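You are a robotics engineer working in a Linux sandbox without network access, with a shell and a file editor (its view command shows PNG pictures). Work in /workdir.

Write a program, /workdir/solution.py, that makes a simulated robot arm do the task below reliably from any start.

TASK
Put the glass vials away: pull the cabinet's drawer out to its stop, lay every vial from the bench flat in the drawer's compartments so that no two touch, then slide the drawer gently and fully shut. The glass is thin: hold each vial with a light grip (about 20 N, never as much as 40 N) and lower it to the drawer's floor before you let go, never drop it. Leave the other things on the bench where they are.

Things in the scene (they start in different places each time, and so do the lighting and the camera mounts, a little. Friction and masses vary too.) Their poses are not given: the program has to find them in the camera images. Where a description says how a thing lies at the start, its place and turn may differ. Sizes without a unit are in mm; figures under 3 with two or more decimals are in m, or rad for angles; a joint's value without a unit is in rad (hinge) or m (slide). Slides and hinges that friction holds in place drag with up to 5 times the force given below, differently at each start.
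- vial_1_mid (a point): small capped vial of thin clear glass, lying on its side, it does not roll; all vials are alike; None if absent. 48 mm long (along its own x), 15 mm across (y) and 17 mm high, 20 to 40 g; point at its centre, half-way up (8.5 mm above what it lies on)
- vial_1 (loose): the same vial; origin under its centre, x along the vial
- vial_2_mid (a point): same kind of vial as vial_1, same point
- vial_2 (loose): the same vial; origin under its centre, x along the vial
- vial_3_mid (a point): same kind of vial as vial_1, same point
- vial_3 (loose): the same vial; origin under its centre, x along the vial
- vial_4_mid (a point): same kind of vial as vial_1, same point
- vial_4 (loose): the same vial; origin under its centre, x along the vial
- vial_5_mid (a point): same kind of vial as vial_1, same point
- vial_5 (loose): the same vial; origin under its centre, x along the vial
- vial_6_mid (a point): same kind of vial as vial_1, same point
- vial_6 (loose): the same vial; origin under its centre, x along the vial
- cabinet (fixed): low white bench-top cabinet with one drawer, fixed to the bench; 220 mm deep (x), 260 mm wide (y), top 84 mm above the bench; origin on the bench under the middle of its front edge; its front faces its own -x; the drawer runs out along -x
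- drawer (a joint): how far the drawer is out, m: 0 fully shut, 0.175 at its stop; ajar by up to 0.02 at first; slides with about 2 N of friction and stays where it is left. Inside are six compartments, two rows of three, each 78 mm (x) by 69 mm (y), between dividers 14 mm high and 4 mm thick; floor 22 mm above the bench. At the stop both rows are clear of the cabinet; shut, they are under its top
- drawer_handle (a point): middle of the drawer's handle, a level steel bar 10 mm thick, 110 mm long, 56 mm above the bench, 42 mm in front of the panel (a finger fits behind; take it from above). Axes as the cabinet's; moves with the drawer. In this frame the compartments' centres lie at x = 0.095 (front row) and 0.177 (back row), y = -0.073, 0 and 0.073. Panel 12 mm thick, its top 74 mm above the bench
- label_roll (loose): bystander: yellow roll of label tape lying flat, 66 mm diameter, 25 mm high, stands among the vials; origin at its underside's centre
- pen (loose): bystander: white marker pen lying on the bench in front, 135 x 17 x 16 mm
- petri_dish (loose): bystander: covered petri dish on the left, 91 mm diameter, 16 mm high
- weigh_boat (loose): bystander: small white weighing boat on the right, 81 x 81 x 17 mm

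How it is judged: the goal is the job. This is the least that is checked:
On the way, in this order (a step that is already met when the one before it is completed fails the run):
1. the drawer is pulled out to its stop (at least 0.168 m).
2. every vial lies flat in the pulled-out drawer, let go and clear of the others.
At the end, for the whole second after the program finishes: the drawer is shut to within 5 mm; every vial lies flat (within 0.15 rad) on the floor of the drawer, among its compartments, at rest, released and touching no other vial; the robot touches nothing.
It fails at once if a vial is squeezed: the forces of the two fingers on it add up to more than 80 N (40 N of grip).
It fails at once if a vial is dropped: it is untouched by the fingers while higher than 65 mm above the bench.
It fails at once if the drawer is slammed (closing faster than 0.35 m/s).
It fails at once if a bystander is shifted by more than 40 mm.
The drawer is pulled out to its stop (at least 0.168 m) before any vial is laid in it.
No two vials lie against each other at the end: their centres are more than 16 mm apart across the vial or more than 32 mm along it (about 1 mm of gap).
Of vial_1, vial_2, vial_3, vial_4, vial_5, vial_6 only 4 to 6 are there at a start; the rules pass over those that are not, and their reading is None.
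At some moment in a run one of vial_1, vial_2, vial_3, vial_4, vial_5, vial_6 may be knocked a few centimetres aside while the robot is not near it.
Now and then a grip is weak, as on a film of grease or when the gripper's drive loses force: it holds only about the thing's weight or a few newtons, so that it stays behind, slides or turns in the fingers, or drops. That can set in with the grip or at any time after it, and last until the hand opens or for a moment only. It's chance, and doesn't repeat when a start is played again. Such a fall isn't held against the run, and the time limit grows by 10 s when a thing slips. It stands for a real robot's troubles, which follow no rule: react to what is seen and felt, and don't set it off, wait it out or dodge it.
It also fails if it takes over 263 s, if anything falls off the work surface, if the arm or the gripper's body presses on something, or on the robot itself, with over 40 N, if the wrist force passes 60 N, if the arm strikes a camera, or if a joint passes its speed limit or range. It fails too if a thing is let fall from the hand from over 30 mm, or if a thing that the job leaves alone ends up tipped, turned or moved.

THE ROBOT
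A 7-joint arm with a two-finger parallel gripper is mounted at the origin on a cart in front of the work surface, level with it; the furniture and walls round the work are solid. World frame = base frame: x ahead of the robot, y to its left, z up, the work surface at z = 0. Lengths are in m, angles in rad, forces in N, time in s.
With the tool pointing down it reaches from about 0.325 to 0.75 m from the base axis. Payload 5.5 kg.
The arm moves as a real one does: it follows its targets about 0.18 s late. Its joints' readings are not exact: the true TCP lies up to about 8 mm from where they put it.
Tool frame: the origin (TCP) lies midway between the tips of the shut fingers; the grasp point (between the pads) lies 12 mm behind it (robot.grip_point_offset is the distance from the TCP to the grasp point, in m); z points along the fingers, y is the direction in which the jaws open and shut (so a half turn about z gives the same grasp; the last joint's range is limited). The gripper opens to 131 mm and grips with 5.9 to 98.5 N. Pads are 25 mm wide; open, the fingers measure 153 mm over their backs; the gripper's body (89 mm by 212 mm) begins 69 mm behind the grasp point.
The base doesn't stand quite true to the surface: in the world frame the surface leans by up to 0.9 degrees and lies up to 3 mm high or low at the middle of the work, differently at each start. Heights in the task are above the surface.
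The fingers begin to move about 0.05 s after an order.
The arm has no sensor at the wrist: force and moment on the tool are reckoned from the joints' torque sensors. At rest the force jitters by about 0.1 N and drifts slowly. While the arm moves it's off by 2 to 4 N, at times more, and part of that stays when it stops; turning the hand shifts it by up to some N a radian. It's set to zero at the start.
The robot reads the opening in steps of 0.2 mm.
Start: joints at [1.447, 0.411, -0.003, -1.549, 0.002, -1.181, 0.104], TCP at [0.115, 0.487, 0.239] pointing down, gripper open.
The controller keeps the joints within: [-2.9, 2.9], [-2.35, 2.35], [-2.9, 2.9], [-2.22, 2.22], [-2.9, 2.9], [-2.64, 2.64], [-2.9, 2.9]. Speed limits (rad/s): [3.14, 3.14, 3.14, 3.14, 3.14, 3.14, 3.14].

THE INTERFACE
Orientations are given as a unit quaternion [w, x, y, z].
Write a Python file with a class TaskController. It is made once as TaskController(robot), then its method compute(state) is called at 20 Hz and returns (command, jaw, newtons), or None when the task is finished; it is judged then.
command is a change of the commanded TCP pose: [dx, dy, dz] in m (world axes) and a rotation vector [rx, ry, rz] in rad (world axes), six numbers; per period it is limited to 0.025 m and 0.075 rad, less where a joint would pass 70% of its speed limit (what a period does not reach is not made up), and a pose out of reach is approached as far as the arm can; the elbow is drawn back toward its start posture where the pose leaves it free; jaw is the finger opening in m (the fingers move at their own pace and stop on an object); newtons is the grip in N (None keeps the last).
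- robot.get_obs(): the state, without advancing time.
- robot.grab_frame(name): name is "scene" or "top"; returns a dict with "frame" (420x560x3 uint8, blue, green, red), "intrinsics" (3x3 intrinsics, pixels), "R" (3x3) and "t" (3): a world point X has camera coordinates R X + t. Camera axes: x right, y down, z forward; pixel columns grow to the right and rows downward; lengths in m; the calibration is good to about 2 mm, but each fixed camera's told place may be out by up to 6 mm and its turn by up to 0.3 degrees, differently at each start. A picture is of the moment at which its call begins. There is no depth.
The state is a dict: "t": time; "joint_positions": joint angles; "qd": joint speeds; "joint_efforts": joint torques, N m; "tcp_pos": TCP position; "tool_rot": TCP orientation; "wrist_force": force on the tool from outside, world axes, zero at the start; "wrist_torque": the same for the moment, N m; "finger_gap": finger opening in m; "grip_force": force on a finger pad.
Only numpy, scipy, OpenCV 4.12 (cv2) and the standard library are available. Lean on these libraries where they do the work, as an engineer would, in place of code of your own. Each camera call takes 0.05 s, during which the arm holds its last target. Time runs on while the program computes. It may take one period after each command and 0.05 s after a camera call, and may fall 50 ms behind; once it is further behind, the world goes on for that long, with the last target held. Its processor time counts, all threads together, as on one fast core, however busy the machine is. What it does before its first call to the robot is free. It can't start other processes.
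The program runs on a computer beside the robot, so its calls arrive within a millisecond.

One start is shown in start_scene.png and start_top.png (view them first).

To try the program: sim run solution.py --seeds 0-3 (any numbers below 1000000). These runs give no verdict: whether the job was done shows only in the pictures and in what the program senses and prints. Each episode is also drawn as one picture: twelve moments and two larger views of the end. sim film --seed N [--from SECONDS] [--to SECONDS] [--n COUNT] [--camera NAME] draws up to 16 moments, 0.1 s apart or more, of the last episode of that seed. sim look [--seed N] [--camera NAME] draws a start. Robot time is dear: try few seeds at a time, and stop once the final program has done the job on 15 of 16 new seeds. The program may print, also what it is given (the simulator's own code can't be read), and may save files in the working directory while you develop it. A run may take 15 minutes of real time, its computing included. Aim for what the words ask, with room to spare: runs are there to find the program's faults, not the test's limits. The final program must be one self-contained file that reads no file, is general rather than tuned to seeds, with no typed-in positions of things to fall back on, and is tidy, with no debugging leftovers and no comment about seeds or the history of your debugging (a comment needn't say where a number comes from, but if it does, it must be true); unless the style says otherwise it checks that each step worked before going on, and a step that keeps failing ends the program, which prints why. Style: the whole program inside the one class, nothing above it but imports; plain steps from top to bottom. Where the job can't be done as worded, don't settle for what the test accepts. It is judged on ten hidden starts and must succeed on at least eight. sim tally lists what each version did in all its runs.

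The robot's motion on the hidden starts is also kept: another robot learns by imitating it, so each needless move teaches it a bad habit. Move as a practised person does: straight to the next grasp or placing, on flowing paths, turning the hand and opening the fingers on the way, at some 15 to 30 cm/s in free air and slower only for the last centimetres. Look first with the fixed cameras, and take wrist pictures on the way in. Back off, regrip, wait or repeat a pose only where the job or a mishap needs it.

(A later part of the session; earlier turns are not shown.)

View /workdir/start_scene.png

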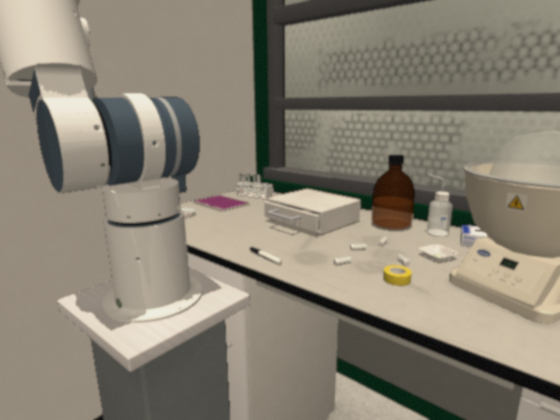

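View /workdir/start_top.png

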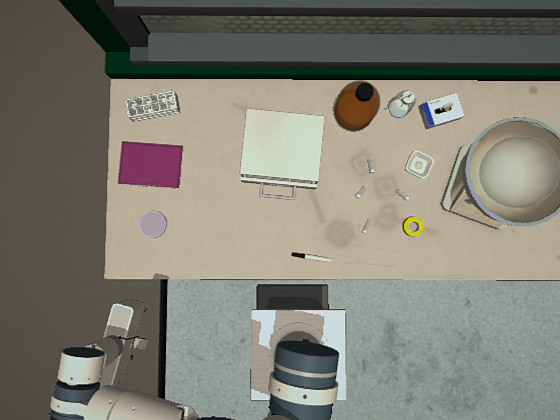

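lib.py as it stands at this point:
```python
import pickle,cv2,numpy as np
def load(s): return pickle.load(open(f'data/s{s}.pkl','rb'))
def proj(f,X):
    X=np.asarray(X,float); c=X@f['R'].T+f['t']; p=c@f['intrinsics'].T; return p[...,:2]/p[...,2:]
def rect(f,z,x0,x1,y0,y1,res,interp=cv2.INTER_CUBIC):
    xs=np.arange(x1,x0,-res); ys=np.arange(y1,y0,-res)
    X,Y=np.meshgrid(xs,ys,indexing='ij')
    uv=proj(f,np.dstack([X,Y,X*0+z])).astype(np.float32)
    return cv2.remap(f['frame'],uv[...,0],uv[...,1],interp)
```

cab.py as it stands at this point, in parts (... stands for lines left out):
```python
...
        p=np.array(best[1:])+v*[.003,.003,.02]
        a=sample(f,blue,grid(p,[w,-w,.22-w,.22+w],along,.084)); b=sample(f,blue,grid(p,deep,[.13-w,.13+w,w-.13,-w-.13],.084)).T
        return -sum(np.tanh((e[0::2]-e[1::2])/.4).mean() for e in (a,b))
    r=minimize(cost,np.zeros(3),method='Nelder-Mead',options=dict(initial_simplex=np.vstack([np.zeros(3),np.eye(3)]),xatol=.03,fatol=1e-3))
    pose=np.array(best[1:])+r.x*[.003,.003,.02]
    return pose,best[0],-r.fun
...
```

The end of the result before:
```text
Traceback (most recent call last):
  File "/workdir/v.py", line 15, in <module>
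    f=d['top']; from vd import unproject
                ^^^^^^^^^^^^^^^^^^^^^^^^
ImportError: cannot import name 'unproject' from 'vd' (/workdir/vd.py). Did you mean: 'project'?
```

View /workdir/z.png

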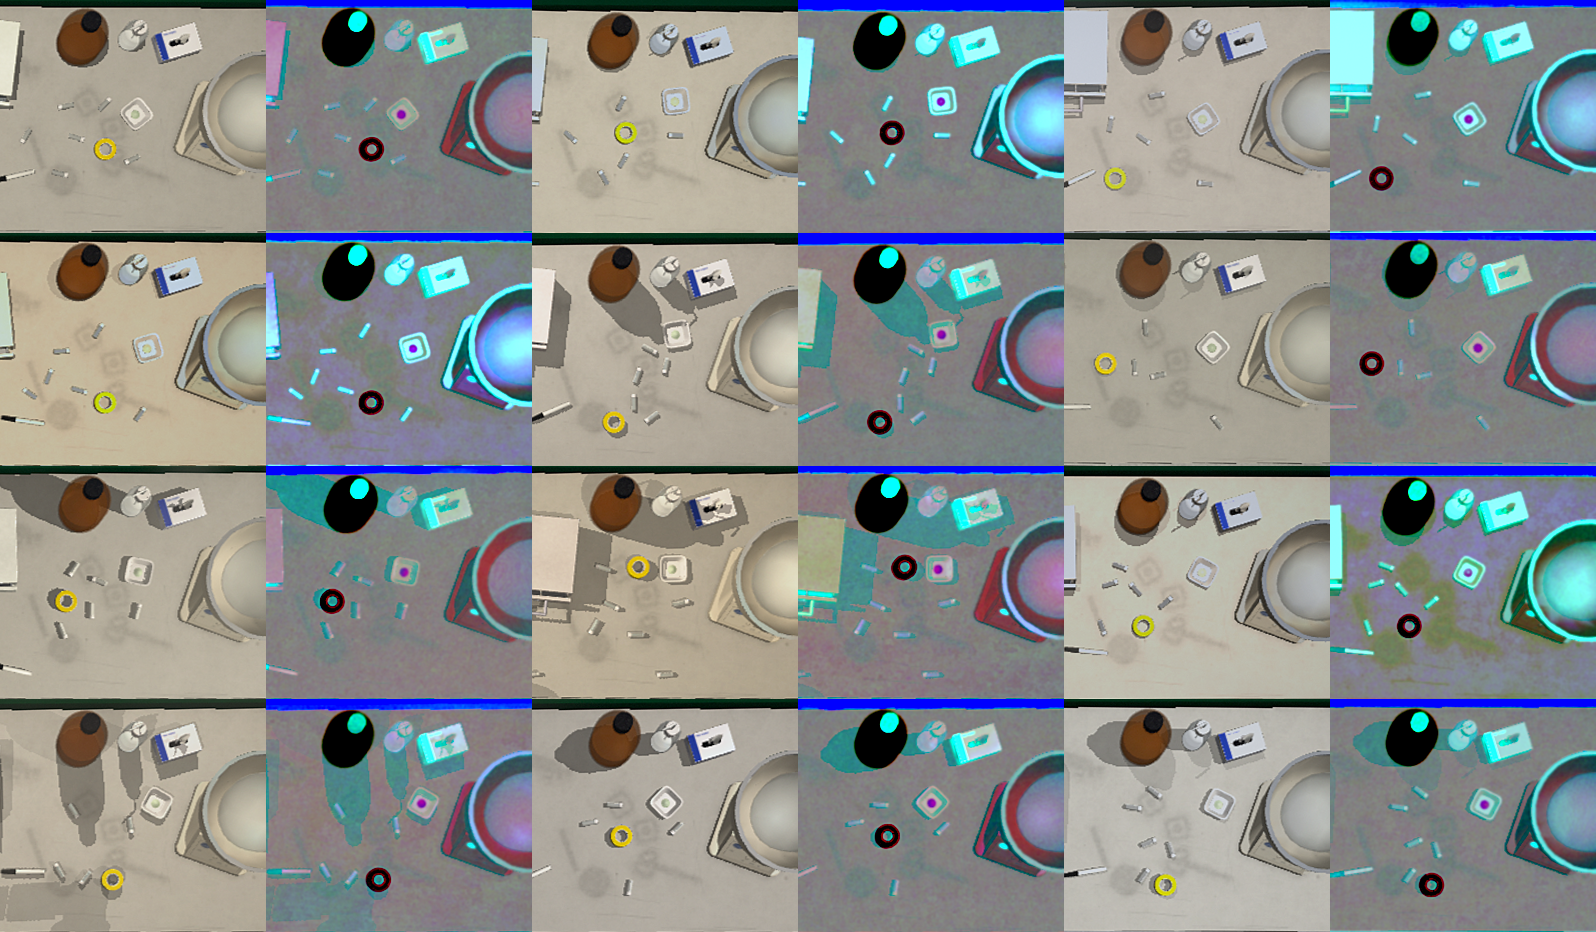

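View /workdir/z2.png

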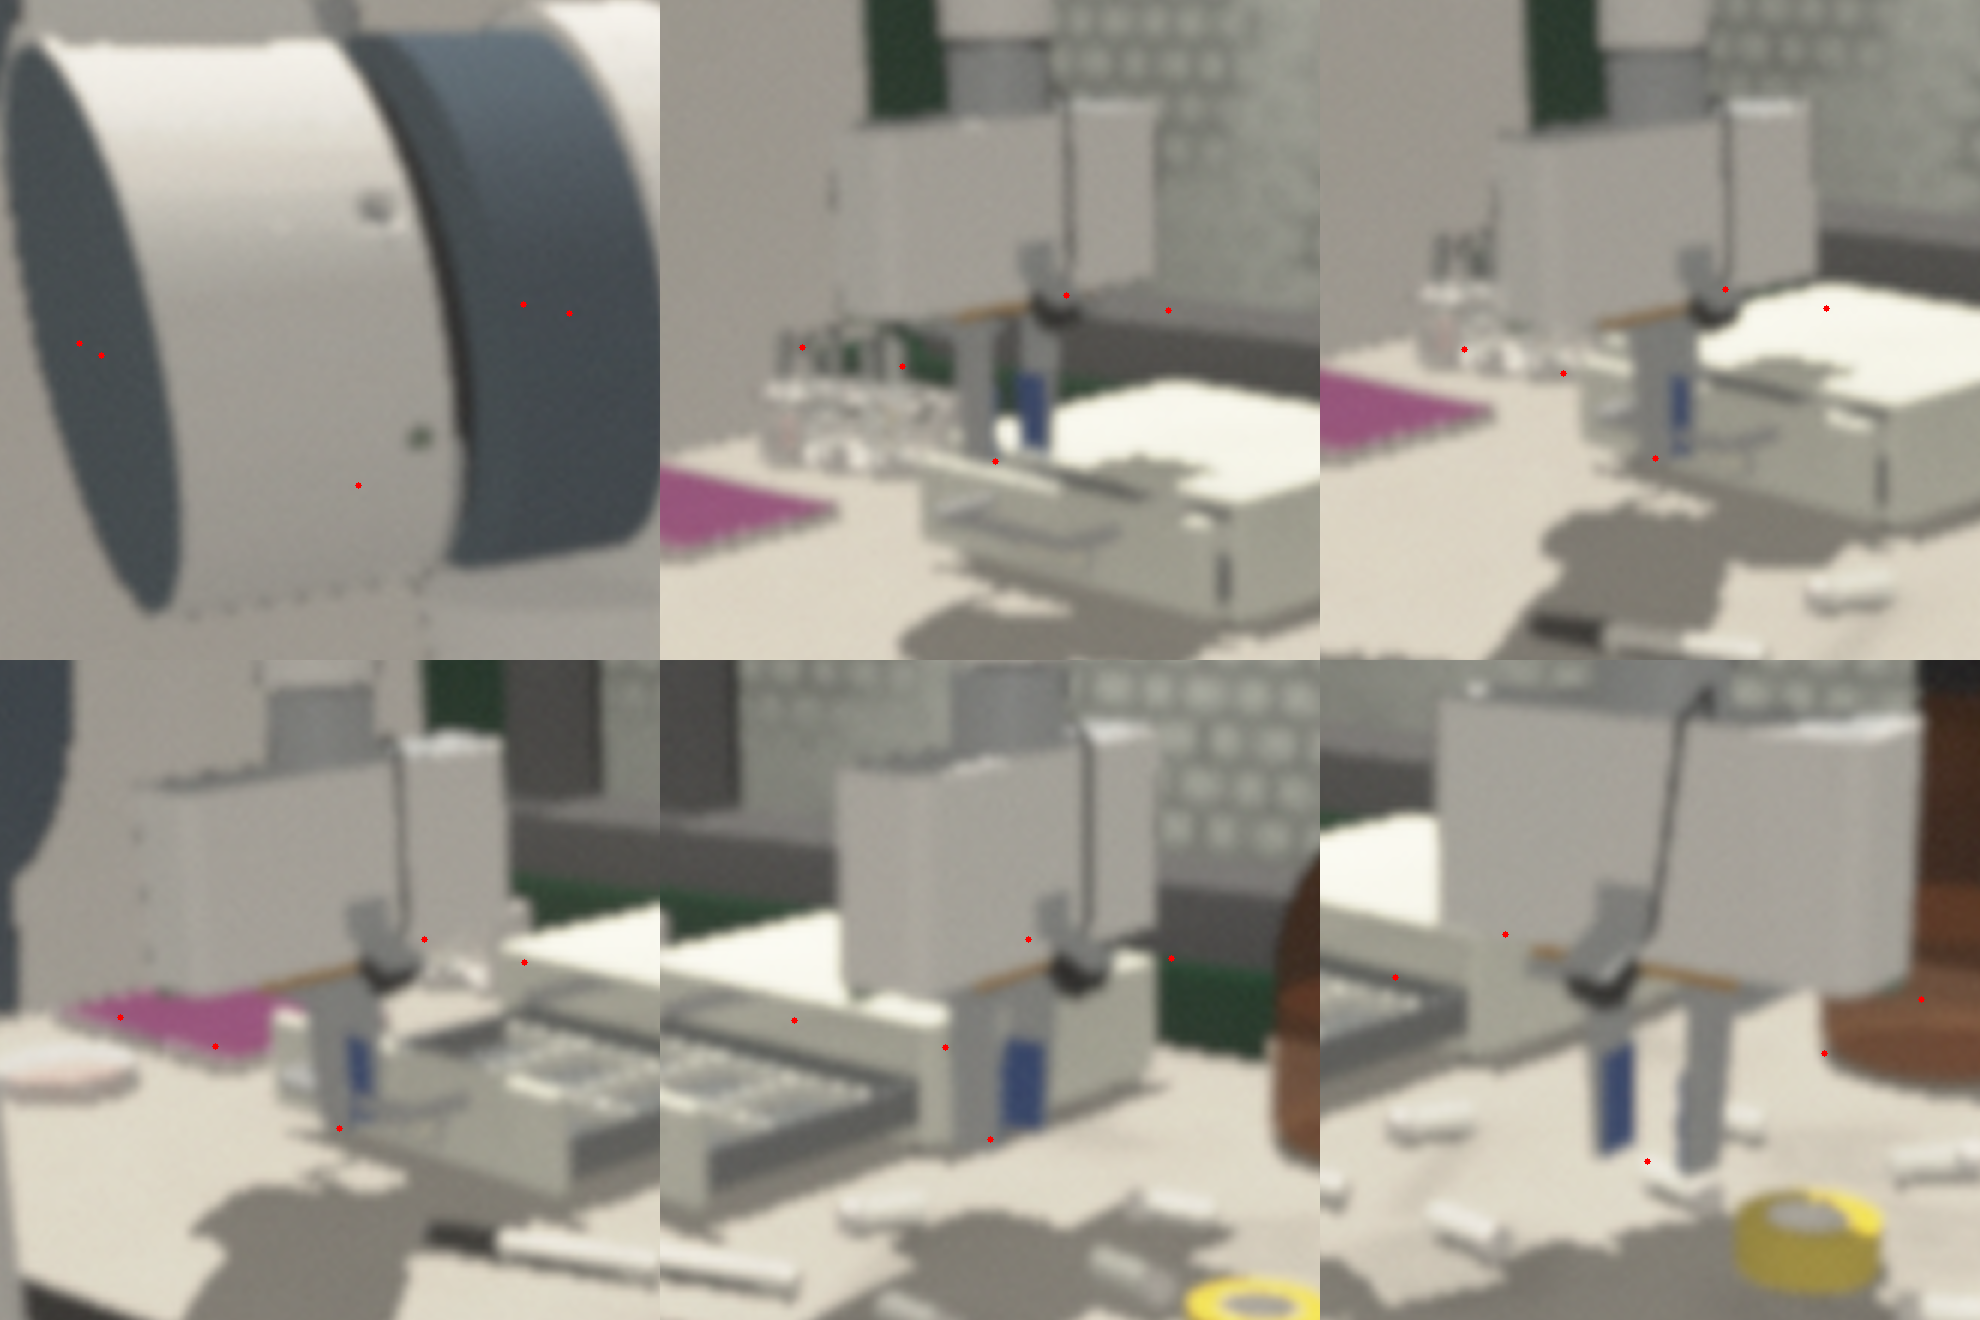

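```bash
cd /workdir; cat > solution.py <<'E'
from types import SimpleNamespace

import cv2
import numpy as np
from scipy.optimize import minimize
from scipy.spatial.transform import Rotation


class TaskController:
    """Opens the drawer, lays each vial in a compartment of its own, and shuts the drawer.

    Things are located in the top camera's coordinates. Sightings of the gripper's body tell how
    those differ from the arm's coordinates, and light touches tell the height of the bench.
    Each step is a generator that yields once per control period.
    """

    # Cabinet and drawer, in the cabinet's frame (m).
    CABINET_DEPTH, CABINET_HALF, CABINET_TOP = 0.22, 0.13, 0.084
    PANEL_THICK, PANEL_HALF, PANEL_TOP = 0.012, 0.127, 0.074
    BOX_HALF, BOX_TOP, FLOOR = 0.116, 0.060, 0.022
    STOP, HANDLE_X, BAR = 0.175, -0.054, 0.010
    CELLS = np.array([(x, y) for y in (-0.073, 0.0, 0.073) for x in (0.095, 0.177)]) + (HANDLE_X - STOP, 0)
    CELL_HALF = np.array([0.039, 0.0345])
    # Half length and half width of a vial, a finger's section and the gripper's body (m).
    VIAL = np.array([0.024, 0.0075])
    FINGER = np.array([0.0125, 0.0055])
    BODY, BODY_TOP = np.array([0.029, 0.107]), 0.195
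    # Grip (N), mean speeds (m/s, rad/s) and timing (s).
    VIAL_GRIP, HANDLE_GRIP, SOFT_GRIP = 20.0, 16.0, 6.0
    SPEED, TURN_SPEED, TOUCH_SPEED = 0.2, 0.8, 0.012
    PERIOD, DELAY = 0.05, 0.21

    class Mishap(Exception):
        """A step went wrong in a way that is worth another try."""

    class Failure(Exception):
        """The job cannot go on."""

    def __init__(self, robot):
        self.robot = robot
        self.state = robot.get_obs()
        tool_x = self.tool(self.state).apply([1, 0, 0])
        # A hand pose is x, y, z, yaw, and the lean about the tool's x axis.
        self.base = np.r_[self.state["tcp_pos"], np.arctan2(tool_x[1], tool_x[0]), 0.0]
        self.sent = self.base.copy()
        self.strokes, self.history, self.forces = [], [], []
        self.clock, self.drift = 0.0, np.zeros(3)
        self.jaw, self.newtons = self.state["finger_gap"], self.VIAL_GRIP
        self.touching, self.held = False, None
        self.sightings, self.touches = [], []
        self.cabinet, self.travel, self.stop_error = None, 0.0, 0.0
        self.vials = []
        self.steps = self.job()

    def compute(self, state):
        self.clock += min(state["t"] - self.state["t"], 2 * self.PERIOD)
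        self.state = state
        self.forces = self.forces[-9:] + [np.array(state["wrist_force"])]
        try:
            next(self.steps)
        except StopIteration:
            return None
        except self.Failure as why:
            print(f"Stopped: {why}")
            return None
        return self.command(), self.jaw, self.newtons

    # ------------------------------------------------------------------ the job

    def job(self):
        self.survey()
        yield
        for _ in range(3):
            yield from self.clear_drawer_path()
            yield from self.open_drawer()
            yield from self.stow_vials()
            yield from self.shut_drawer()
            if all(vial.stowed for vial in self.vials):
                print(f"Done: {len(self.vials)} vials are in the shut drawer.")
                return
            print("A vial is out of sight or reach; looking under where the drawer was.")
        raise self.Failure("a vial stays out of reach of the fingers")

    def survey(self):
        """Finds the cabinet, the vials and the other things while the arm is out of the way."""
        for _ in range(3):
            view = self.look()
            self.cabinet = self.find_cabinet(view)
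            if self.cabinet is None:
                continue
            self.travel = self.find_travel(view)
            found = self.find_vials(view, (0.25, 0.8, -0.52, 0.45), 0.0)
            if len(found) >= 4:
                break
        else:
            raise self.Failure("the cabinet and at least four vials were not found")
        self.vials = [SimpleNamespace(pose=v.pose, level=0.0, stowed=False, lost=False, seen=True, tries=0)
                      for v in found[:6]]
        self.map_bench(view, np.median([v.contrast for v in found[:6]]))
        self.sight_hand(view)

    def clear_drawer_path(self):
        """Moves aside any vial that the pulled-out drawer would hit or put out of reach."""
        while True:
            if any(vial.lost for vial in self.vials):
                yield from self.search(lambda: not any(vial.lost for vial in self.vials))
            if any(vial.lost for vial in self.vials):
                raise self.Failure("a vial is nowhere to be seen")
            vial = next((v for v in self.vials if self.blocks_drawer(v)), None)
            if vial is None:
                return
            try:
                grasp = yield from self.pick(vial)
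                yield from self.place(vial, grasp, self.free_spot(vial), 0.0)
            except self.Mishap as what:
                yield from self.recover(vial, what)

    def open_drawer(self):
        yield from self.take_handle()
        expected = self.handle(self.STOP) @ self.axis
        stop = yield from self.slide(expected)
        if abs(stop - expected) > 0.012:
            raise self.Failure("the drawer did not come out to its stop")
        self.travel = self.STOP
        self.sight_hand(self.look())
        self.stop_error += stop - self.handle(self.STOP) @ self.axis
        yield from self.let_go(0.036)

    def stow_vials(self):
        """Returns when every vial is stowed, or when the rest cannot be seen or reached."""
        while True:
            yield from self.search(lambda: all(v.stowed for v in self.vials) or self.next_vial() is not None)
            vial = self.next_vial()
            if vial is None:
                return
            try:
                grasp = yield from self.pick(vial)
                yield from self.place(vial, grasp, self.free_cell(vial), self.FLOOR)
            except self.Mishap as what:
                yield from self.recover(vial, what)

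    def shut_drawer(self):
        yield from self.take_handle()
        expected = self.handle(self.STOP) @ self.axis + self.STOP
        stop = yield from self.slide(expected)
        self.travel = max(expected - stop, 0.0)
        yield from self.let_go(0.036)
        yield from self.until(self.stroke([0, 0, 0.065, 0, 0], 0.6) + self.DELAY)
        if self.travel > 0.004:
            raise self.Failure(f"the drawer jams {self.travel * 1000:.0f} mm short of shut")

    # ------------------------------------------------------------------ handling the drawer

    def take_handle(self):
        """Comes down on the handle from above and closes the fingers on its bar."""
        for _ in range(3):
            point = self.handle(self.travel)
            yaw = self.yaws(self.cabinet[2] + np.pi / 2, point)[0]
            leave, over, down = self.set_off([*point, self.bench(point)[0] + 0.036, yaw, 0])
            yield from self.until(leave + 0.2)
            self.jaw = 0.036
            for share in (0.4, 0.65) if self.travel < self.STOP else ():
                yield from self.until(leave + share * (over - leave))
                self.sight_hand(self.look())
                self.steer(self.handle(self.travel), over)
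            yield from self.until(down + 0.1)
            self.touching = True
            if (yield from self.close(self.HANDLE_GRIP, self.BAR)):
                return
            print("The fingers missed the handle.")
            yield from self.let_go(0.036)
            yield from self.until(self.set_off(self.lookout())[2])
            self.travel = self.find_travel(self.look())
        raise self.Failure("the handle could not be grasped")

    def slide(self, end):
        """Moves the held bar towards `end` on the drawer's axis; returns where it meets a stop."""
        way = np.sign(end - self.goal[:2] @ self.axis)
        along = np.r_[way * self.axis, 0.0]
        unloaded = self.forces[-1]
        for _ in range(4):
            distance = max(way * (end - self.goal[:2] @ self.axis) - 0.011, 0.0)
            slow = self.stroke(np.r_[along * distance, 0, 0], 0.3 + distance / 0.13) - 0.15
            while True:
                yield
                spread = self.state["finger_gap"] - self.BAR
                bar = self.state["tcp_pos"][:2] @ self.axis - way * spread / 2
                near = way * (end - bar) < 0.012
                if (near and -self.jolt() @ along > 6) or (unloaded - self.forces[-1]) @ along > 22:
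                    self.hold_here()
                    return bar
                if way * (bar - end) > 0.015:
                    raise self.Failure("the drawer's stop was not felt")
                if abs(spread) > 0.005:
                    break
                if self.clock > slow:
                    self.base[:3] += along * 0.02 * self.PERIOD
            print("The grip on the handle gave way; gripping again.")
            self.strokes, self.base = [], self.wanted()
            yield from self.until(self.clock + self.DELAY)
            yield from self.let_go(max(self.state["finger_gap"] + 0.01, 0.03))
            self.touching = True
            yield from self.close(self.HANDLE_GRIP, self.BAR)
        raise self.Failure("the handle keeps slipping from the fingers")

    # ------------------------------------------------------------------ handling a vial

    def pick(self, vial):
        """Travels to the vial, lowers the fingertips to what it lies on, and grips it."""
        vial.tries += 1
        if vial.tries > 5:
            raise self.Failure("a vial could not be put away in five tries")
        grasp = self.plan_grasp(vial)
        leave, over, down = self.set_off(self.above(grasp))
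        yield from self.until(leave + 0.2)
        self.jaw = grasp.opening

        # A last look before the arm hides the vial, in case it has been knocked.
        if self.distance_to(grasp.point) > 0.24:
            while self.distance_to(grasp.point) > 0.22:
                yield
            before = vial.pose
            self.track(self.look(), [vial])
            if vial.lost:
                raise self.Mishap("The vial is no longer where it was.")
            if vial.pose is not before:
                self.coast()
                grasp = self.plan_grasp(vial)
                leave, over, down = self.set_off(self.above(grasp))
                self.jaw = grasp.opening
        yield from self.until(over - 0.1)
        self.sight_hand(self.look())
        self.steer(self.to_arm(grasp.point), self.clock)
        yield from self.until(down - 0.15)

        # When the hand leans, the edge of the lower finger touches first.
        bench, doubt = self.bench(self.goal[:2])
        dip = abs(np.sin(grasp.lean)) * (grasp.opening / 2 + self.FINGER[1])
        early = (yield from self.feel_down(bench + vial.level + dip, doubt)) - (bench + vial.level + dip)
        if early > 3 * doubt + 0.003:
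            if vial.level != self.FLOOR or early > 0.018:
                raise self.Mishap("A finger came down on something.")
        else:
            self.touches.append((self.goal[:2], bench + early))
        self.base[2] += 0.001
        if not (yield from self.close(self.VIAL_GRIP, 2 * self.VIAL[1])):
            raise self.Mishap("The fingers closed without a firm grip on the vial.")
        grasp.height = self.state["tcp_pos"][2] - self.bench(self.goal[:2])[0] - vial.level
        self.held, self.touching = vial, False
        return grasp

    def place(self, vial, grasp, spot, level):
        """Carries the held vial to `spot`, lowers it until it rests on `level`, and lets go."""
        yaw = self.yaws(spot[2], spot[:2])[0]
        point = spot[:2] + grasp.shift * self.unit(yaw)
        rest = self.bench(self.to_arm(point))[0] + level + min(grasp.height, 0.008)
        leave, over, down = self.set_off([*self.to_arm(point), rest + 0.026, yaw, 0])
        yield from self.until(over - 0.1)
        self.sight_hand(self.look())
        self.steer(self.to_arm(point), self.clock)
        yield from self.until(down - 0.15)

        bench, doubt = self.bench(self.goal[:2])
        early = (yield from self.feel_down(rest, doubt)) - rest
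        if early > 3 * doubt + 0.002:
            print("The vial has shifted in the fingers; easing it flat.")
            yield from self.ease_flat(rest, early)
        elif early > -0.002 - doubt:
            self.touches.append((self.goal[:2], bench + early))
        self.held = None
        vial.pose, vial.level, vial.stowed = spot, level, level == self.FLOOR
        yield from self.let_go(0.027)

    def ease_flat(self, rest, early):
        """Lets a tilted vial pivot between lightly closed fingers while they go down to `rest`."""
        self.newtons = self.SOFT_GRIP
        aside = self.unit(self.goal[3]) * (0.012 if early > 0.012 else 0.0)
        end = self.stroke([*aside, rest - self.goal[2], 0, 0], 0.3 + early / 0.012) + self.DELAY
        unloaded = self.forces[0][2]
        while self.clock < end and self.forces[-1][2] - unloaded < 22:
            yield
        self.hold_here()

    def recover(self, vial, what):
        """After a miss or a slip: stops, opens the hand and marks the vial as one to look for."""
        print(what)
        self.held, vial.lost, vial.seen = None, True, False
        self.coast()
        yield from self.let_go(max(self.state["finger_gap"], 0.027))

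    def search(self, satisfied):
        """Looks at the vials, and withdraws the arm only as far as needed to be `satisfied`."""
        self.track(self.look(), self.vials)
        if satisfied():
            return
        end = self.set_off(self.lookout())[2] + 0.5
        while self.clock < end and not satisfied():
            yield from self.until(self.clock + 0.3)
            self.track(self.look(), self.vials)
        self.coast()

    # ------------------------------------------------------------------ fingers and touch

    def close(self, newtons, width):
        """Closes the fingers, once more if the grip is weak; tells if they hold something `width` wide."""
        for _ in range(2):
            self.jaw, self.newtons = 0.0, newtons
            start, gap = self.clock, np.inf
            while self.clock < start + 0.2 or (gap - self.state["finger_gap"] > 0.0005 and self.clock < start + 2):
                gap = self.state["finger_gap"]
                yield
            if abs(self.state["finger_gap"] - width) > 0.004:
                return False
            if self.state["grip_force"] > 0.6 * newtons:
                return True
            print("The grip is weak; gripping again.")
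            yield from self.let_go(width + 0.012)
            self.touching = True
        return False

    def let_go(self, opening):
        self.jaw, self.newtons = opening, self.VIAL_GRIP
        start = self.clock
        while self.state["finger_gap"] < opening - 0.006 and self.clock < start + 1:
            yield
        self.touching = False

    def feel_down(self, expected, doubt):
        """Goes down, ever slower, until the fingers or the held vial touch; returns the TCP's height."""
        while self.jolt()[2] < 4 and (self.held or self.state["grip_force"] < 1.5):
            room = self.wanted()[2] - (expected + 2 * doubt + 0.001)
            if self.state["tcp_pos"][2] < expected - 3 * doubt - 0.008:
                raise self.Mishap("Nothing was felt where the surface should be.")
            self.base[2] -= self.PERIOD * np.clip(self.TOUCH_SPEED + 3 * room, self.TOUCH_SPEED, 0.035)
            yield
            self.check_hold()
        self.touching = True
        self.strokes, self.base = [], self.goal
        self.base[2] = self.state["tcp_pos"][2] + 0.0005
        return self.state["tcp_pos"][2]

    def check_hold(self):
        if self.held and self.state["finger_gap"] < 0.010:
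            raise self.Mishap("The vial slipped from the fingers.")

    def jolt(self):
        """The change of the wrist force over the last few periods, which leaves out its slow errors."""
        return self.forces[-1] - np.median(self.forces[:-2], axis=0)

    # ------------------------------------------------------------------ motion

    def stroke(self, change, duration, delay=0.0):
        """Adds a smooth change of pose to those under way; returns the time at which it ends."""
        self.strokes.append((self.clock + delay, duration, np.array(change, float)))
        return self.clock + delay + duration

    @staticmethod
    def ease(share):
        share = np.clip(share, 0, 1)
        return share * share * (3 - 2 * share)

    def wanted(self, ahead=0.0):
        return self.base + sum(change * self.ease((self.clock + ahead - start) / duration)
                               for start, duration, change in self.strokes)

    @property
    def goal(self):
        return self.base + sum(change for _, _, change in self.strokes)

    def set_off(self, pose):
        """Starts an arc to `pose`: up, across and down, overlapped as far as the obstacles allow.

        Returns the times at which the hand starts across, is over the goal, and is down.
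        """
        start, pose = self.goal, np.array(pose, float)
        share = np.linspace(0, 1, 60)
        length = np.linalg.norm(pose[:2] - start[:2])
        path = start[:2] + self.ease(share)[:, None] * (pose[:2] - start[:2])
        gone = self.ease(share) * length
        lowest = np.min([self.safe_height(path), start[2] + 12 * gone, pose[2] + 20 * (length - gone)], axis=0)
        top = max(lowest.max() + 0.006, start[2], pose[2])
        rise, fall = top - start[2], top - pose[2]
        across = max(length / self.SPEED, np.abs(pose[3:] - start[3:]).max() / self.TURN_SPEED, 0.3 + length / 0.3)
        up, down = 0.25 + rise / 0.22, 0.3 + fall / 0.16
        times = share * across
        lead = next(t for t in np.arange(0, up + 0.1, 0.05)
                    if np.all(start[2] + rise * self.ease((times + t) / up) >= np.minimum(lowest, top) - 1e-6))
        early = next(t for t in np.r_[np.arange(down - 0.3, 0, -0.05), 0]
                     if np.all(top - fall * self.ease((times - across + t) / down) >= lowest - 1e-6))
        self.stroke([0, 0, rise, 0, 0], up)
        over = self.stroke((pose - start) * [1, 1, 0, 1, 1], across, lead)
        return over - across, over, self.stroke([0, 0, -fall, 0, 0], down, lead + across - early)

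    def steer(self, point, by):
        """Bends the motion under way so that it ends over `point`."""
        self.stroke([*(point - self.goal[:2]), 0, 0, 0], max(by - self.clock, 0.3))

    def coast(self):
        """Drops the rest of the motion under way and runs out smoothly from the present speed."""
        now, duration = self.wanted(), 0.6
        change = (self.wanted(0.01) - now) / 0.01 * duration / 1.5
        change[2] = max(change[2], 0.0)
        self.strokes, self.base = [], now - change / 2
        self.stroke(change, duration, -duration / 2)

    def hold_here(self):
        self.strokes, self.base = [], np.r_[self.state["tcp_pos"], self.wanted()[3:]]

    def until(self, time):
        while self.clock < time:
            yield
            self.check_hold()

    def command(self):
        """This period's step, corrected for any steady difference between the arm and its orders."""
        now = self.state["t"]
        self.history = self.history[-11:] + [np.r_[now, self.sent[:3]]]
        past = np.array(self.history)
        if not self.touching and np.ptp(past[:, 1:], axis=0).max() < 0.035:
            ordered = [np.interp(now - self.DELAY + self.PERIOD, past[:, 0], past[:, k]) for k in (1, 2, 3)]
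            self.drift += 0.07 * (self.state["tcp_pos"] - ordered - self.drift)
        step = self.wanted(self.PERIOD) - np.r_[self.drift, 0, 0] - self.sent
        swing = np.linalg.norm(step[:2]) / np.linalg.norm(self.sent[:2])
        step /= max(1.0, np.linalg.norm(step[:3]) / 0.024, np.linalg.norm(step[3:]) / 0.07,
                    (abs(step[3]) + swing) / 0.1)
        before, self.sent = self.sent, self.sent + step
        turn = self.attitude(self.sent) * self.attitude(before).inv()
        return np.r_[step[:3], turn.as_rotvec()]

    @staticmethod
    def attitude(pose):
        return Rotation.from_euler("ZX", [pose[3], np.pi + pose[4]])

    @staticmethod
    def tool(state):
        return Rotation.from_quat(np.roll(state["tool_rot"], -1))

    def distance_to(self, point):
        return np.linalg.norm(self.state["tcp_pos"][:2] - point)

    # ------------------------------------------------------------------ planning

    def yaws(self, direction, point):
        """The hand's yaws along a line of `direction` that the last joint allows, least turn first."""
        facing = np.arctan2(point[1], point[0])
        allowed = [a for a in direction + np.pi * np.arange(-3, 4) if abs(a - facing - 0.1) < 2.55]
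        return sorted(allowed, key=lambda a: abs(a - self.goal[3]))

    def safe_height(self, points):
        """The height at which the fingertips and a held vial pass over whatever is near `points`."""
        bench, doubt = self.bench(points.mean(axis=0))
        height = np.full(len(points), 0.04)
        for shape, top in self.furniture(self.travel):
            near = self.gap_to(points, *shape) < 0.04
            height[near] = np.maximum(height[near], top + 0.012)
        return height + bench + doubt

    def furniture(self, travel):
        """Cabinet, drawer box, panel and handle as ((pose, half sizes), height)."""
        parts = ((0, self.CABINET_DEPTH, self.CABINET_HALF, self.CABINET_TOP),
                 (-travel, 0, self.BOX_HALF, self.BOX_TOP),
                 (-travel - self.PANEL_THICK, -travel, self.PANEL_HALF, self.PANEL_TOP),
                 (-travel + self.HANDLE_X - self.BAR / 2, -travel, 0.06, 0.061))
        return [((np.r_[self.to_world(self.cabinet, [(a + b) / 2, 0]), self.cabinet[2]], [(b - a) / 2, half]), top)
                for a, b, half, top in parts]

    def room_at(self, points, vial, travel):
        """Distance from `points` to the nearest thing, other than `vial`, that a finger could land on."""
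        gaps = [self.gap_to(points, v.pose, self.VIAL) for v in self.vials
                if v is not vial and not v.lost and v.level == vial.level]
        if vial.level == self.FLOOR:
            cells = [np.r_[self.to_world(self.cabinet, cell), self.cabinet[2]] for cell in self.CELLS]
            gaps.append(-np.min([self.gap_to(points, cell, self.CELL_HALF) for cell in cells], axis=0))
        elif vial.level == 0.0:
            gaps += [self.gap_to(points, *shape) for shape, _ in self.furniture(travel)]
            gaps.append(self.map_value(self.low_map, points))
        return np.min(gaps + [np.full(points.shape[:-1], 1.0)], axis=0)

    def plan_fingers(self, vial, travel):
        """Chooses where along the vial to grip and how far out each finger comes down."""
        shifts, outs = np.array([0, 0.004, -0.004, 0.008, -0.008]), np.arange(0.002, 0.0111, 0.001)
        edge = np.array([(x, y) for x in np.linspace(-1, 1, 5) for y in (0, 1, 2)]) * self.FINGER
        shift, side, out, corner = np.ix_(shifts, [1, -1], outs, range(len(edge)))
        local = np.broadcast_arrays(shift + edge[corner, 0], side * (self.VIAL[1] + out + edge[corner, 1]))
        room = self.room_at(self.to_world(vial.pose, np.stack(local, axis=-1)), vial, travel).min(axis=3)
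        room = np.minimum(room, outs)
        best = np.argmax(room.max(axis=2).min(axis=1) - 0.4 * np.abs(shifts))
        left, right = outs[room[best].argmax(axis=1)]
        return SimpleNamespace(point=self.to_world(vial.pose, [shifts[best], (left - right) / 2]),
                               opening=2 * self.VIAL[1] + left + right, room=room[best].max(axis=1).min())

    def plan_grasp(self, vial):
        """Adds the yaw, and if need be a lean, that keeps the gripper's body off the tall things."""
        grasp = self.plan_fingers(vial, self.travel)
        outline = np.array([(x, y) for x in (-1, 0, 1) for y in (-1, -0.5, 0.5, 1)]) * self.BODY
        housing = np.array([(-0.062, -0.02), (-0.062, 0.02)])
        choices = []
        for yaw in self.yaws(vial.pose[2], grasp.point):
            for lean in np.arange(-0.24, 0.241, 0.04):
                pose, sway = np.r_[grasp.point, yaw], (0, -0.11 * lean)
                body = self.map_value(self.tall_map, self.to_world(pose, np.r_[outline, housing] + sway)).min()
                cabinet = self.gap_to(self.to_world(pose, housing), *self.furniture(0.0)[0][0]).min()
                crowding = max(-body, 0) + (max(0.008 - cabinet, 0) if vial.level == 0.0 else 0)
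                choices.append((crowding + 0.04 * abs(lean) + 0.002 * abs(yaw - self.goal[3]), yaw, lean))
        _, grasp.yaw, grasp.lean = min(choices)
        grasp.shift = (grasp.point - vial.pose[:2]) @ self.unit(grasp.yaw)
        grasp.level = vial.level
        return grasp

    def above(self, grasp):
        """The pose from which the fingers feel their way down; higher where they have little room."""
        point = self.to_arm(grasp.point)
        height = self.bench(point)[0] + grasp.level + 0.028
        if grasp.room < 0.005:
            height = max(height, self.safe_height(point[None])[0] - 0.008)
        return [*point, height, grasp.yaw, grasp.lean]

    def next_vial(self):
        """The vial in sight to take next: those with room around them first, then the nearest."""
        choices = []
        for vial in self.vials:
            if vial.seen and not vial.stowed and not self.blocks_drawer(vial):
                room = self.plan_fingers(vial, self.travel).room
                rank = -1.0 if vial.level else self.to_local(self.cabinet, vial.pose[:2])[1] * -1
                choices.append((rank + 100 * max(0.006 - room, 0), vial))
        if any(vial.lost for vial in self.vials) and not self.all_in_sight:
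            return None
        return min(choices, key=lambda choice: choice[0])[1] if choices else None

    def blocks_drawer(self, vial):
        """Whether a vial on the bench is in the drawer's way, or too near it for a finger to fit."""
        if vial.level != 0.0 or vial.lost:
            return False
        if self.travel < self.STOP:
            reach = self.STOP + self.PANEL_THICK
            sweep = np.r_[self.to_world(self.cabinet, [-reach / 2, 0]), self.cabinet[2]]
            ends = self.to_world(vial.pose, [(-self.VIAL[0], 0), (self.VIAL[0], 0)])
            if self.gap_to(ends, sweep, [reach / 2, self.PANEL_HALF]).min() < self.VIAL[1] + 0.002:
                return True
        least = 0.003 if self.travel < self.STOP else 0.001
        return self.plan_fingers(vial, self.STOP).room < min(least, self.plan_fingers(vial, 0.0).room - 0.001)

    def free_spot(self, vial):
        """The nearest place on the bench, within easy reach, with room all round for the fingers."""
        points = self.grid(vial.pose, *[np.arange(-0.25, 0.25, 0.01)] * 2, 0.0)[..., :2].reshape(-1, 2)
        room = np.min([self.room_at(points, vial, self.STOP), self.map_value(self.tall_map, points) - 0.07,
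                       0.18 - np.abs(np.linalg.norm(points, axis=1) - 0.55), points[:, 0] - 0.32], axis=0)
        cost = np.linalg.norm(points - vial.pose[:2], axis=1) + 20 * np.maximum(0.055 - room, 0)
        return np.r_[points[cost.argmin()], vial.pose[2]]

    def free_cell(self, vial):
        """The farthest of the free compartments still needed, so that no vial is carried over another."""
        inside = [self.to_local(self.cabinet, self.to_world(v.pose, [(-0.02, 0), (0, 0), (0.02, 0)]))
                  for v in self.vials if v is not vial and v.level == self.FLOOR and not v.lost]
        free = [cell for cell in self.CELLS
                if not any((np.abs(points - cell) < self.CELL_HALF).all(axis=1).any() for points in inside)]
        if not free:
            raise self.Failure("no compartment is free")
        cell = free[:sum(not v.stowed for v in self.vials)][-1]
        return np.r_[self.to_world(self.cabinet, cell), self.cabinet[2]]

    def lies_well(self, vial):
        """Whether a vial seen in the drawer is wholly inside one compartment and clear of the others."""
        ends = self.to_local(self.cabinet, self.to_world(vial.pose, [(-self.VIAL[0], 0), (self.VIAL[0], 0)]))
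        spine = self.to_world(vial.pose, [(x, 0) for x in np.linspace(-0.02, 0.02, 5)])
        return (vial.level == self.FLOOR
                and any((np.abs(ends - cell) < self.CELL_HALF - 0.001).all() for cell in self.CELLS)
                and all(self.gap_to(spine, v.pose, self.VIAL).min() > self.VIAL[1] + 0.004
                        for v in self.vials if v is not vial and v.stowed))

    def lookout(self):
        """A pose left of the pulled-out handle, where the arm hides neither the drawer nor the vials."""
        point = self.to_world(self.cabinet, [self.HANDLE_X - self.STOP, 0.19])
        return [*point, 0.11, self.yaws(self.cabinet[2] + np.pi / 2, point)[0], 0]

    # ------------------------------------------------------------------ camera to arm

    @property
    def axis(self):
        return self.unit(self.cabinet[2])

    def handle(self, travel):
        return self.to_arm(self.to_world(self.cabinet, [self.HANDLE_X - travel, 0]))

    def to_arm(self, point):
        """Turns a point seen by the camera into the position at which the arm reads itself to be there."""
        offset = self.smooth_field(self.sightings, point, 0.005, 0.007, 0.0012, 0.001)[0]
        near_drawer = np.exp(-(max(self.gap_to(point, *self.furniture(self.STOP)[1][0]) - 0.06, 0) / 0.1) ** 2)
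        return point - [offset.real, offset.imag] + self.stop_error * near_drawer * self.axis

    def bench(self, point):
        """The height of the bench at `point` as the arm reads it, and the doubt (one sigma) about it."""
        height, doubt = self.smooth_field(self.touches, point, 0.004, 0.012, 0.0006, 0.0005, turning=False)
        return height.real, doubt

    @staticmethod
    def smooth_field(samples, point, level, slope, ripple, noise, turning=True):
        """Gaussian-process estimate of a nearly linear field; complex values are shifts in the plane."""
        places = np.array([complex(*p) for p in [place for place, _ in samples] + [point]]) - 0.5
        spread = np.outer(places, places.conj())
        apart = np.abs(places[:, None] - places)
        cov = level ** 2 + slope ** 2 * (spread if turning else spread.real) + ripple ** 2 * np.exp(-(apart / 0.25) ** 2)
        weights = np.linalg.solve(cov[:-1, :-1] + noise ** 2 * np.eye(len(samples)), cov[:-1, -1]).conj()
        value = complex(weights @ np.array([value for _, value in samples]))
        return value, np.sqrt((cov[-1, -1] - weights @ cov[:-1, -1]).real)

    # ------------------------------------------------------------------ seeing

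    def look(self):
        """A top picture as log brightness and as tint, in which glass stands out and shadows fade."""
        state = self.robot.get_obs()
        shot = self.robot.grab_frame("top")
        blue, green, red = cv2.split(cv2.log(shot["frame"].astype(np.float32) + 20))
        light = (blue + green) / 2
        return SimpleNamespace(state=state, blue=blue, green=green, light=light, tint=1.03 * light - red,
                               matrix=shot["intrinsics"] @ np.c_[shot["R"], shot["t"]])

    @staticmethod
    def pixels(view, points):
        image = points @ view.matrix[:, :3].T + view.matrix[:, 3]
        return (image[..., :2] / image[..., 2:]).astype(np.float32)

    def sample(self, view, image, points):
        return cv2.remap(image, self.pixels(view, points), None, cv2.INTER_CUBIC, borderMode=cv2.BORDER_REPLICATE)

    def find_cabinet(self, view):
        """Fits the outline of the cabinet's top, which is brighter in blue than what is around it."""
        steps, deep, wide = np.arange(-105, 105) * 0.004, 55, 65
        best, guess = 0.35, None
        for yaw in np.arange(-0.3, 0.31, 0.04):
            points = self.grid((0.65, 0.0, yaw), steps, steps, self.CABINET_TOP)
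            image = self.sample(view, view.blue, points)
            dx = cv2.blur(np.clip(image[2:, 1:-1] - image[:-2, 1:-1], -0.15, 0.15), (wide, 1))
            dy = cv2.blur(np.clip(image[1:-1, 2:] - image[1:-1, :-2], -0.15, 0.15), (1, deep))
            score = (dx[:-deep] - dx[deep:])[:, 32:-33] + (dy[:, :-wide] - dy[:, wide:])[27:-28]
            i, j = np.unravel_index(score.argmax(), score.shape)
            if score[i, j] > best:
                best, guess = score[i, j], np.r_[points[i + 1, j + 33, :2], yaw]
        if guess is None:
            return None
        scale, rim = np.array([0.003, 0.003, 0.02]), np.array([0.002, -0.002])

        def misfit(change):
            pose, top = guess + change * scale, self.CABINET_TOP
            ends = self.grid(pose, np.r_[rim, self.CABINET_DEPTH - rim], np.linspace(-0.12, 0.12, 60), top)
            sides = self.grid(pose, np.linspace(0.01, 0.21, 50), np.r_[self.CABINET_HALF - rim, rim - self.CABINET_HALF], top)
            edges = self.sample(view, view.blue, ends), self.sample(view, view.blue, sides).T
            return -sum(np.tanh((edge[0::2] - edge[1::2]) / 0.4).mean() for edge in edges)

        options = {"initial_simplex": np.r_[np.zeros((1, 3)), np.eye(3)], "xatol": 0.03, "fatol": 0.001}
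        return guess + minimize(misfit, np.zeros(3), method="Nelder-Mead", options=options).x * scale

    def find_travel(self, view):
        """How far the drawer is out, from the bright band that is the top of its panel."""
        travels = np.arange(0, self.STOP + 0.001, 0.0005)
        across = np.r_[np.linspace(-0.12, -0.065, 15), np.linspace(0.065, 0.12, 15)]
        front, fore, middle, aft, behind = (
            self.sample(view, view.blue, self.grid(self.cabinet, x - travels, across, self.PANEL_TOP))
            for x in (-0.014, -0.010, -0.006, -0.002, 0.002))
        score = np.tanh((fore - front) / 0.4) + np.tanh((aft - behind) / 0.4) + 2 * middle
        return travels[np.median(score, axis=1).argmax()]

    def find_vials(self, view, box, level):
        """Finds vials lying on `level` inside `box` (x and y ranges), clearest first."""
        z = level + 0.012
        points = self.grid((0, 0, 0), np.arange(box[0], box[1], 0.003), np.arange(box[2], box[3], 0.003), z)
        image = self.sample(view, view.tint, points)
        image = np.clip(image - np.median(image), -0.03, 0.2)
        angles, near = np.arange(12) * np.pi / 12, np.arange(-12, 13) * 0.003
        scores = np.array([cv2.filter2D(image, -1, self.bar_filter(self.grid((0, 0, -a), near, near, 0))) for a in angles])
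        score = scores.max(axis=0)
        peaks = (score == cv2.dilate(score, np.ones((7, 7)))) & (score > 0.01)
        peaks &= self.surface_under(points[..., :2]) == level
        found = []
        for i, j in np.argwhere(peaks):
            pose = np.r_[points[i, j, :2], angles[scores[:, i, j].argmax()]]
            vial = self.judge_vial(view, pose, z)
            if vial:
                vial.pose, vial.level = self.refine_vial(view, pose, z), level
                found.append(vial)
        found.sort(key=lambda vial: vial.clutter)
        return [vial for k, vial in enumerate(found)
                if all(self.gap_to(vial.pose[:2], other.pose, self.VIAL) > 0.004 for other in found[:k])]

    @staticmethod
    def bar_filter(points):
        """Weights that give a vial-sized bar's mean minus the mean of its surroundings."""
        def box(length, width):
            return np.prod(np.clip(((length, width) - np.abs(points[..., :2])) / 0.003 + 0.5, 0, 1), axis=-1)

        inside, around = box(0.023, 0.0065), box(0.033, 0.017) - box(0.025, 0.009)
        return (inside / inside.sum() - around / around.sum()).astype(np.float32)

    def judge_vial(self, view, pose, z):
        """Accepts a bar that stands alone, or one that nearly does and has a bright cap."""
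        points = self.grid(pose, np.arange(-18, 19) * 0.002, np.arange(-10, 11) * 0.002, z)
        tint, light = self.sample(view, view.tint, points), self.sample(view, view.light, points)
        tint -= np.median(np.r_[tint[:, :4], tint[:, -4:]])
        contrast = tint[8:29, 8:13].reshape(3, -1).mean(axis=1).min()
        if contrast < 0.012:
            return None
        tint = cv2.blur(tint, (3, 3))[2:-2, 2:-2] / contrast
        ring = np.r_[tint[0], tint[-1], tint[:, 0], tint[:, -1]]
        cap = max(light[7:11, 9:12].mean(), light[26:30, 9:12].mean()) - light[13:24, 8:13].mean()
        edges = np.abs(np.diff(light[11:26, 4:17].mean(axis=0))).sum()
        dark = np.median(light) - light[8:29, 9:12].mean(axis=1).min()
        alone = ring.max() < 0.55 or (cap > 0.2 and np.percentile(ring, 85) < 0.6)
        if alone and edges > 0.15 and dark < 0.6:
            return SimpleNamespace(contrast=contrast, clutter=ring.max() - cap)
        return None

    def refine_vial(self, view, pose, z):
        along, across = np.arange(-27, 28) * 0.0015, np.arange(-16, 17) * 0.0015
        weights = self.bar_filter(self.grid((0, 0, 0), along[4:-4], across[3:-3], 0))
        fits = []
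        for turn in np.linspace(-0.18, 0.18, 13):
            points = self.grid(pose + (0, 0, turn), along, across, z)
            image = self.sample(view, view.tint, points)
            image = np.maximum(image - np.median(image), -0.02)
            _, score, _, (j, i) = cv2.minMaxLoc(cv2.matchTemplate(image, weights, cv2.TM_CCORR))
            fits.append((score, *points[i + 23, j + 13, :2], pose[2] + turn))
        return np.array(max(fits)[1:])

    def surface_under(self, points):
        """The level on which a vial seen at `points` would lie; NaN on the drawer's panel and handle."""
        cabinet, box, panel, handle = (self.gap_to(points, *shape) for shape, _ in self.furniture(self.travel))
        level = np.where(np.minimum(panel, handle) < 0.008, np.nan, 0.0)
        level[box < 0.004] = self.FLOOR if self.travel == self.STOP else np.nan
        level[cabinet < 0.008] = np.nan
        level[cabinet < 0] = self.CABINET_TOP
        return level

    def track(self, view, vials):
        """Brings `vials` up to date: seen in place, found elsewhere, hidden by the arm, or lost."""
        hidden = self.arm_mask(view)

        def in_sight(pose, level):
            column, row = self.pixels(view, np.r_[pose[:2], level]).astype(int)
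            return not hidden[np.clip(row, 0, hidden.shape[0] - 1), np.clip(column, 0, hidden.shape[1] - 1)]

        def around(vial, reach):
            return vial.pose[0] - reach, vial.pose[0] + reach, vial.pose[1] - reach, vial.pose[1] + reach

        missing = []
        for vial in vials:
            vial.seen = False
            if vial.lost:
                missing.append(vial)
            elif in_sight(vial.pose, vial.level) and not vial.stowed:
                for other in self.find_vials(view, around(vial, 0.045), vial.level):
                    if self.same_place(other.pose, vial.pose, 0.005):
                        vial.seen = True
                if not vial.seen:
                    missing.append(vial)
        for vial in missing:
            reach = 0.6 if vial.lost else 0.13
            x0, x1, y0, y1 = around(vial, reach)
            found = self.find_vials(view, (max(x0, 0.25), min(x1, 0.8), max(y0, -0.52), min(y1, 0.45)), 0.0)
            if vial.lost:
                x, y = self.cabinet[:2]
                found += self.find_vials(view, (x - 0.05, x + 0.27, y - 0.19, y + 0.19), self.CABINET_TOP)
            if self.travel == self.STOP and (vial.lost or vial.level):
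                found += self.find_in_drawer(view)
            found = [other for other in found if in_sight(other.pose, other.level) and not any(
                self.same_place(other.pose, v.pose, 0.012) for v in self.vials if v is not vial and not v.lost)]
            vial.lost = not found
            if found:
                nearest = min(found, key=lambda other: np.linalg.norm(other.pose[:2] - vial.pose[:2]))
                vial.pose, vial.level, vial.seen = nearest.pose, nearest.level, True
                vial.stowed = self.lies_well(vial)
        self.all_in_sight = self.distance_to(self.lookout()[:2]) < 0.02

    def find_in_drawer(self, view):
        x, y = self.to_world(self.cabinet, self.CELLS.mean(axis=0))
        return self.find_vials(view, (x - 0.13, x + 0.13, y - 0.16, y + 0.16), self.FLOOR)

    @staticmethod
    def same_place(a, b, tolerance):
        return np.linalg.norm(a[:2] - b[:2]) < tolerance and abs(np.sin(a[2] - b[2])) < 50 * tolerance

    def arm_mask(self, view):
        """The pixels that the hand, wrist and forearm may cover, with a margin of half a vial."""
        tcp, swing = view.state["tcp_pos"], view.state["joint_positions"][0]
        ahead, left, up = np.r_[self.unit(swing), 0], np.r_[self.unit(swing + np.pi / 2), 0], np.array([0, 0, 1.0])
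        jaws, wrist = self.tool(view.state).apply([0, 0.08, 0]), tcp + 0.42 * up
        elbow = 0.25 * ahead + 0.03 * left + 0.65 * up
        links = [(tcp + z * up - jaws, tcp + z * up + jaws, 0.045) for z in (0.09, 0.19)]
        links += [(tcp, wrist, 0.05), (wrist, wrist + 0.11 * left, 0.06), (wrist + 0.075 * left, elbow, 0.06),
                  (elbow, elbow + 0.13 * left, 0.08)]
        mask = np.zeros(view.light.shape, np.uint8)
        for a, b, radius in links:
            start, end, side = self.pixels(view, np.array([a, b, b + radius * left]))
            cv2.line(mask, start.astype(int), end.astype(int), 1, int(2 * np.linalg.norm(side - end)) + 12)
        return mask

    def sight_hand(self, view):
        """Finds a bright-rimmed end of the gripper's body and notes how far it is from where the arm reads it."""
        tool, tcp = self.tool(view.state), view.state["tcp_pos"]
        half, end, corner, reach = self.BODY[0], self.BODY[1], 0.011, 16
        xs, ys = np.arange(-48, 49) * 0.001, np.arange(68, 128) * 0.001
        local = self.grid((0, 0, 0), xs, ys, -self.BODY_TOP)
        inner = local[reach:-reach, reach:-reach, :2]
        depth = self.gap_to(inner, np.zeros(3), [half - corner, end - corner]) - corner
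        outline = np.exp(-(depth / 0.001) ** 2)
        normal = np.gradient(depth, 0.001)
        parts = [outline * where for where in (inner[..., 0] < 0.004 - half, inner[..., 0] > half - 0.004,
                                               inner[..., 1] > end - 0.004)]
        for flip in (1, -1):
            points = tool.apply((local * (1, flip, 1)).reshape(-1, 3)).reshape(local.shape) + tcp
            image = self.sample(view, view.blue, points)
            slopes = [np.tanh(-slope / 0.04) for slope in np.gradient(image)]
            scores = [sum(cv2.matchTemplate(slope, (part * n / part.sum()).astype(np.float32), cv2.TM_CCORR)
                          for slope, n in zip(slopes, normal)) for part in parts]
            total = sum(scores) + 2 * np.min(scores, axis=0)
            _, score, _, (j, i) = cv2.minMaxLoc(total)
            self.dbg = score, [s[i, j] for s in scores]
            if score > 3.0:
                offset = tool.apply([(i - reach) * 0.001, flip * (j - reach) * 0.001, 0])
                offset = complex(*offset[:2])
                expected, doubt = self.smooth_field(self.sightings, tcp[:2], 0.005, 0.007, 0.0012, 0.001)
                if abs(offset - expected) < 3 * doubt + 0.003:
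                    self.sightings.append((tcp[:2], offset))

    def map_bench(self, view, contrast):
        """Makes distance maps of the other things on the bench, told from it by colour, and of the tall ones."""
        maps = []
        for z in (0.012, 0.06):
            points = self.grid((0, 0, 0), np.arange(0.2, 0.95, 0.002), np.arange(-0.8, 0.5, 0.002), z)
            tint, yellow, light = (cv2.GaussianBlur(self.sample(view, image, points), (0, 0), 1)
                                   for image in (view.tint, view.green - view.blue, view.light))
            cool = cv2.morphologyEx(tint, cv2.MORPH_TOPHAT, np.ones((21, 21))) > max(0.55 * contrast, 0.022)
            usual = np.s_[60:260, 200:420]
            things = cool | (yellow > np.median(yellow[usual]) + 0.04) | (light < np.median(light[usual]) - 0.9)
            for vial in self.vials:
                things &= self.gap_to(points[..., :2], vial.pose, self.VIAL) > 0.006
            for shape, _ in self.furniture(self.travel):
                things &= self.gap_to(points[..., :2], *shape) > 0.025
            things = cv2.morphologyEx(things.astype(np.uint8), cv2.MORPH_OPEN, np.ones((2, 2)))
            things = cv2.morphologyEx(things, cv2.MORPH_CLOSE, np.ones((5, 5)))
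            outlines = cv2.findContours(things, cv2.RETR_EXTERNAL, cv2.CHAIN_APPROX_SIMPLE)[0]
            cv2.drawContours(things, outlines, -1, 1, cv2.FILLED)
            maps.append(things)
        # Whatever is wider than the weighing boat is taken to be tall.
        tall = cv2.morphologyEx(maps[1], cv2.MORPH_OPEN, cv2.getStructuringElement(cv2.MORPH_ELLIPSE, (51, 51)))
        self.low_map, self.tall_map = (
            0.002 * (cv2.distanceTransform(1 - mask, cv2.DIST_L2, 5) - cv2.distanceTransform(mask, cv2.DIST_L2, 5))
            for mask in (maps[0], tall))

    @staticmethod
    def map_value(image, points):
        index = np.clip(np.rint((points - (0.2, -0.8)) / 0.002).astype(int), 0, np.array(image.shape) - 1)
        return image[index[..., 0], index[..., 1]]

    # ------------------------------------------------------------------ plane geometry

    @staticmethod
    def unit(angle):
        return np.array([np.cos(angle), np.sin(angle)])

    @staticmethod
    def to_world(pose, points):
        c, s = np.cos(pose[2]), np.sin(pose[2])
        return np.asarray(points) @ np.array([[c, s], [-s, c]]) + pose[:2]

    @staticmethod
    def to_local(pose, points):
        c, s = np.cos(pose[2]), np.sin(pose[2])
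        return (points - pose[:2]) @ np.array([[c, -s], [s, c]])

    def gap_to(self, points, pose, half):
        """Signed distance from `points` to a rectangle; negative inside."""
        beyond = np.abs(self.to_local(pose, points)) - half
        x, y = beyond[..., 0], beyond[..., 1]
        return np.hypot(np.maximum(x, 0), np.maximum(y, 0)) + np.minimum(np.maximum(x, y), 0)

    @staticmethod
    def grid(pose, xs, ys, z):
        """World points at height `z` of the lattice `xs` by `ys` in the frame `pose`."""
        c, s = np.cos(pose[2]), np.sin(pose[2])
        x, y = np.asarray(xs)[:, None], np.asarray(ys)
        return np.dstack(np.broadcast_arrays(pose[0] + c * x - s * y, pose[1] + s * x + c * y, z))
E
cat > off.py <<'E'
import pickle,numpy as np,cv2,time,sys
from solution import TaskController as T
from lib import load
class Fake:
    def __init__(s,o,f): s.o,s.f=o,f
    def get_obs(s): return s.o
    def grab_frame(s,n): return s.f
def make(s):
    d=load(s); c=T(Fake(d.get('obs',load(2)['obs']),d['top'])); c.survey(); return c
if __name__=='__main__':
  ims=[];S=[]
  for s in range(42):
    t=time.process_time(); c=make(s); t=time.process_time()-t
    S+=[o for _,o in c.sightings] if s>1 else []
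    G=[c.plan_grasp(v) for v in c.vials]
    print(s,len(c.vials),'%.4f %.2fs'%(c.travel,t),[np.round(o*1e3,1) for _,o in c.sightings],[int(c.blocks_drawer(v)) for v in c.vials],'room',[int(c.plan_fingers(v,.175).room*1e3) for v in c.vials],'lean',[round(float(g.lean),2) for g in G if abs(g.lean)>.01])
    g=c.grid((0,0,0),np.arange(.2,.95,.002),np.arange(-.8,.5,.002),.012); im=c.sample(c.look(),c.robot.f['frame'],g)
    for m,col in((c.low_map,(255,0,0)),(c.tall_map,(0,0,255))): cv2.drawContours(im,cv2.findContours((m<0).astype(np.uint8),0,1)[0],-1,col,1)
    for v,gr in zip(c.vials,G):
        for sd in(1,-1):
            P=c.to_world(np.r_[gr.point,gr.yaw],[(x,sd*(gr.opening/2+y)) for x,y in((-.0125,0),(.0125,0),(.0125,.011),(-.0125,.011))]); cv2.polylines(im,[np.rint((P-(.2,-.8))/.002)[:,::-1].astype(np.int32)],True,(0,140,0))
    im=im[30:330,80:480][::-1,::-1].copy(); cv2.putText(im,'%d'%s,(0,290),0,.6,(0,0,255)); ims.append(im)
  print(np.mean(S),np.std(np.real(S)),np.std(np.imag(S)))
  ims+=[ims[0]*0]*8
  for k in(0,1): cv2.imwrite('z%d.png'%k,np.vstack([np.hstack(ims[k*25+i*5:k*25+i*5+5]) for i in range(5)]))
E
OMP_NUM_THREADS=1 python3 off.py
```

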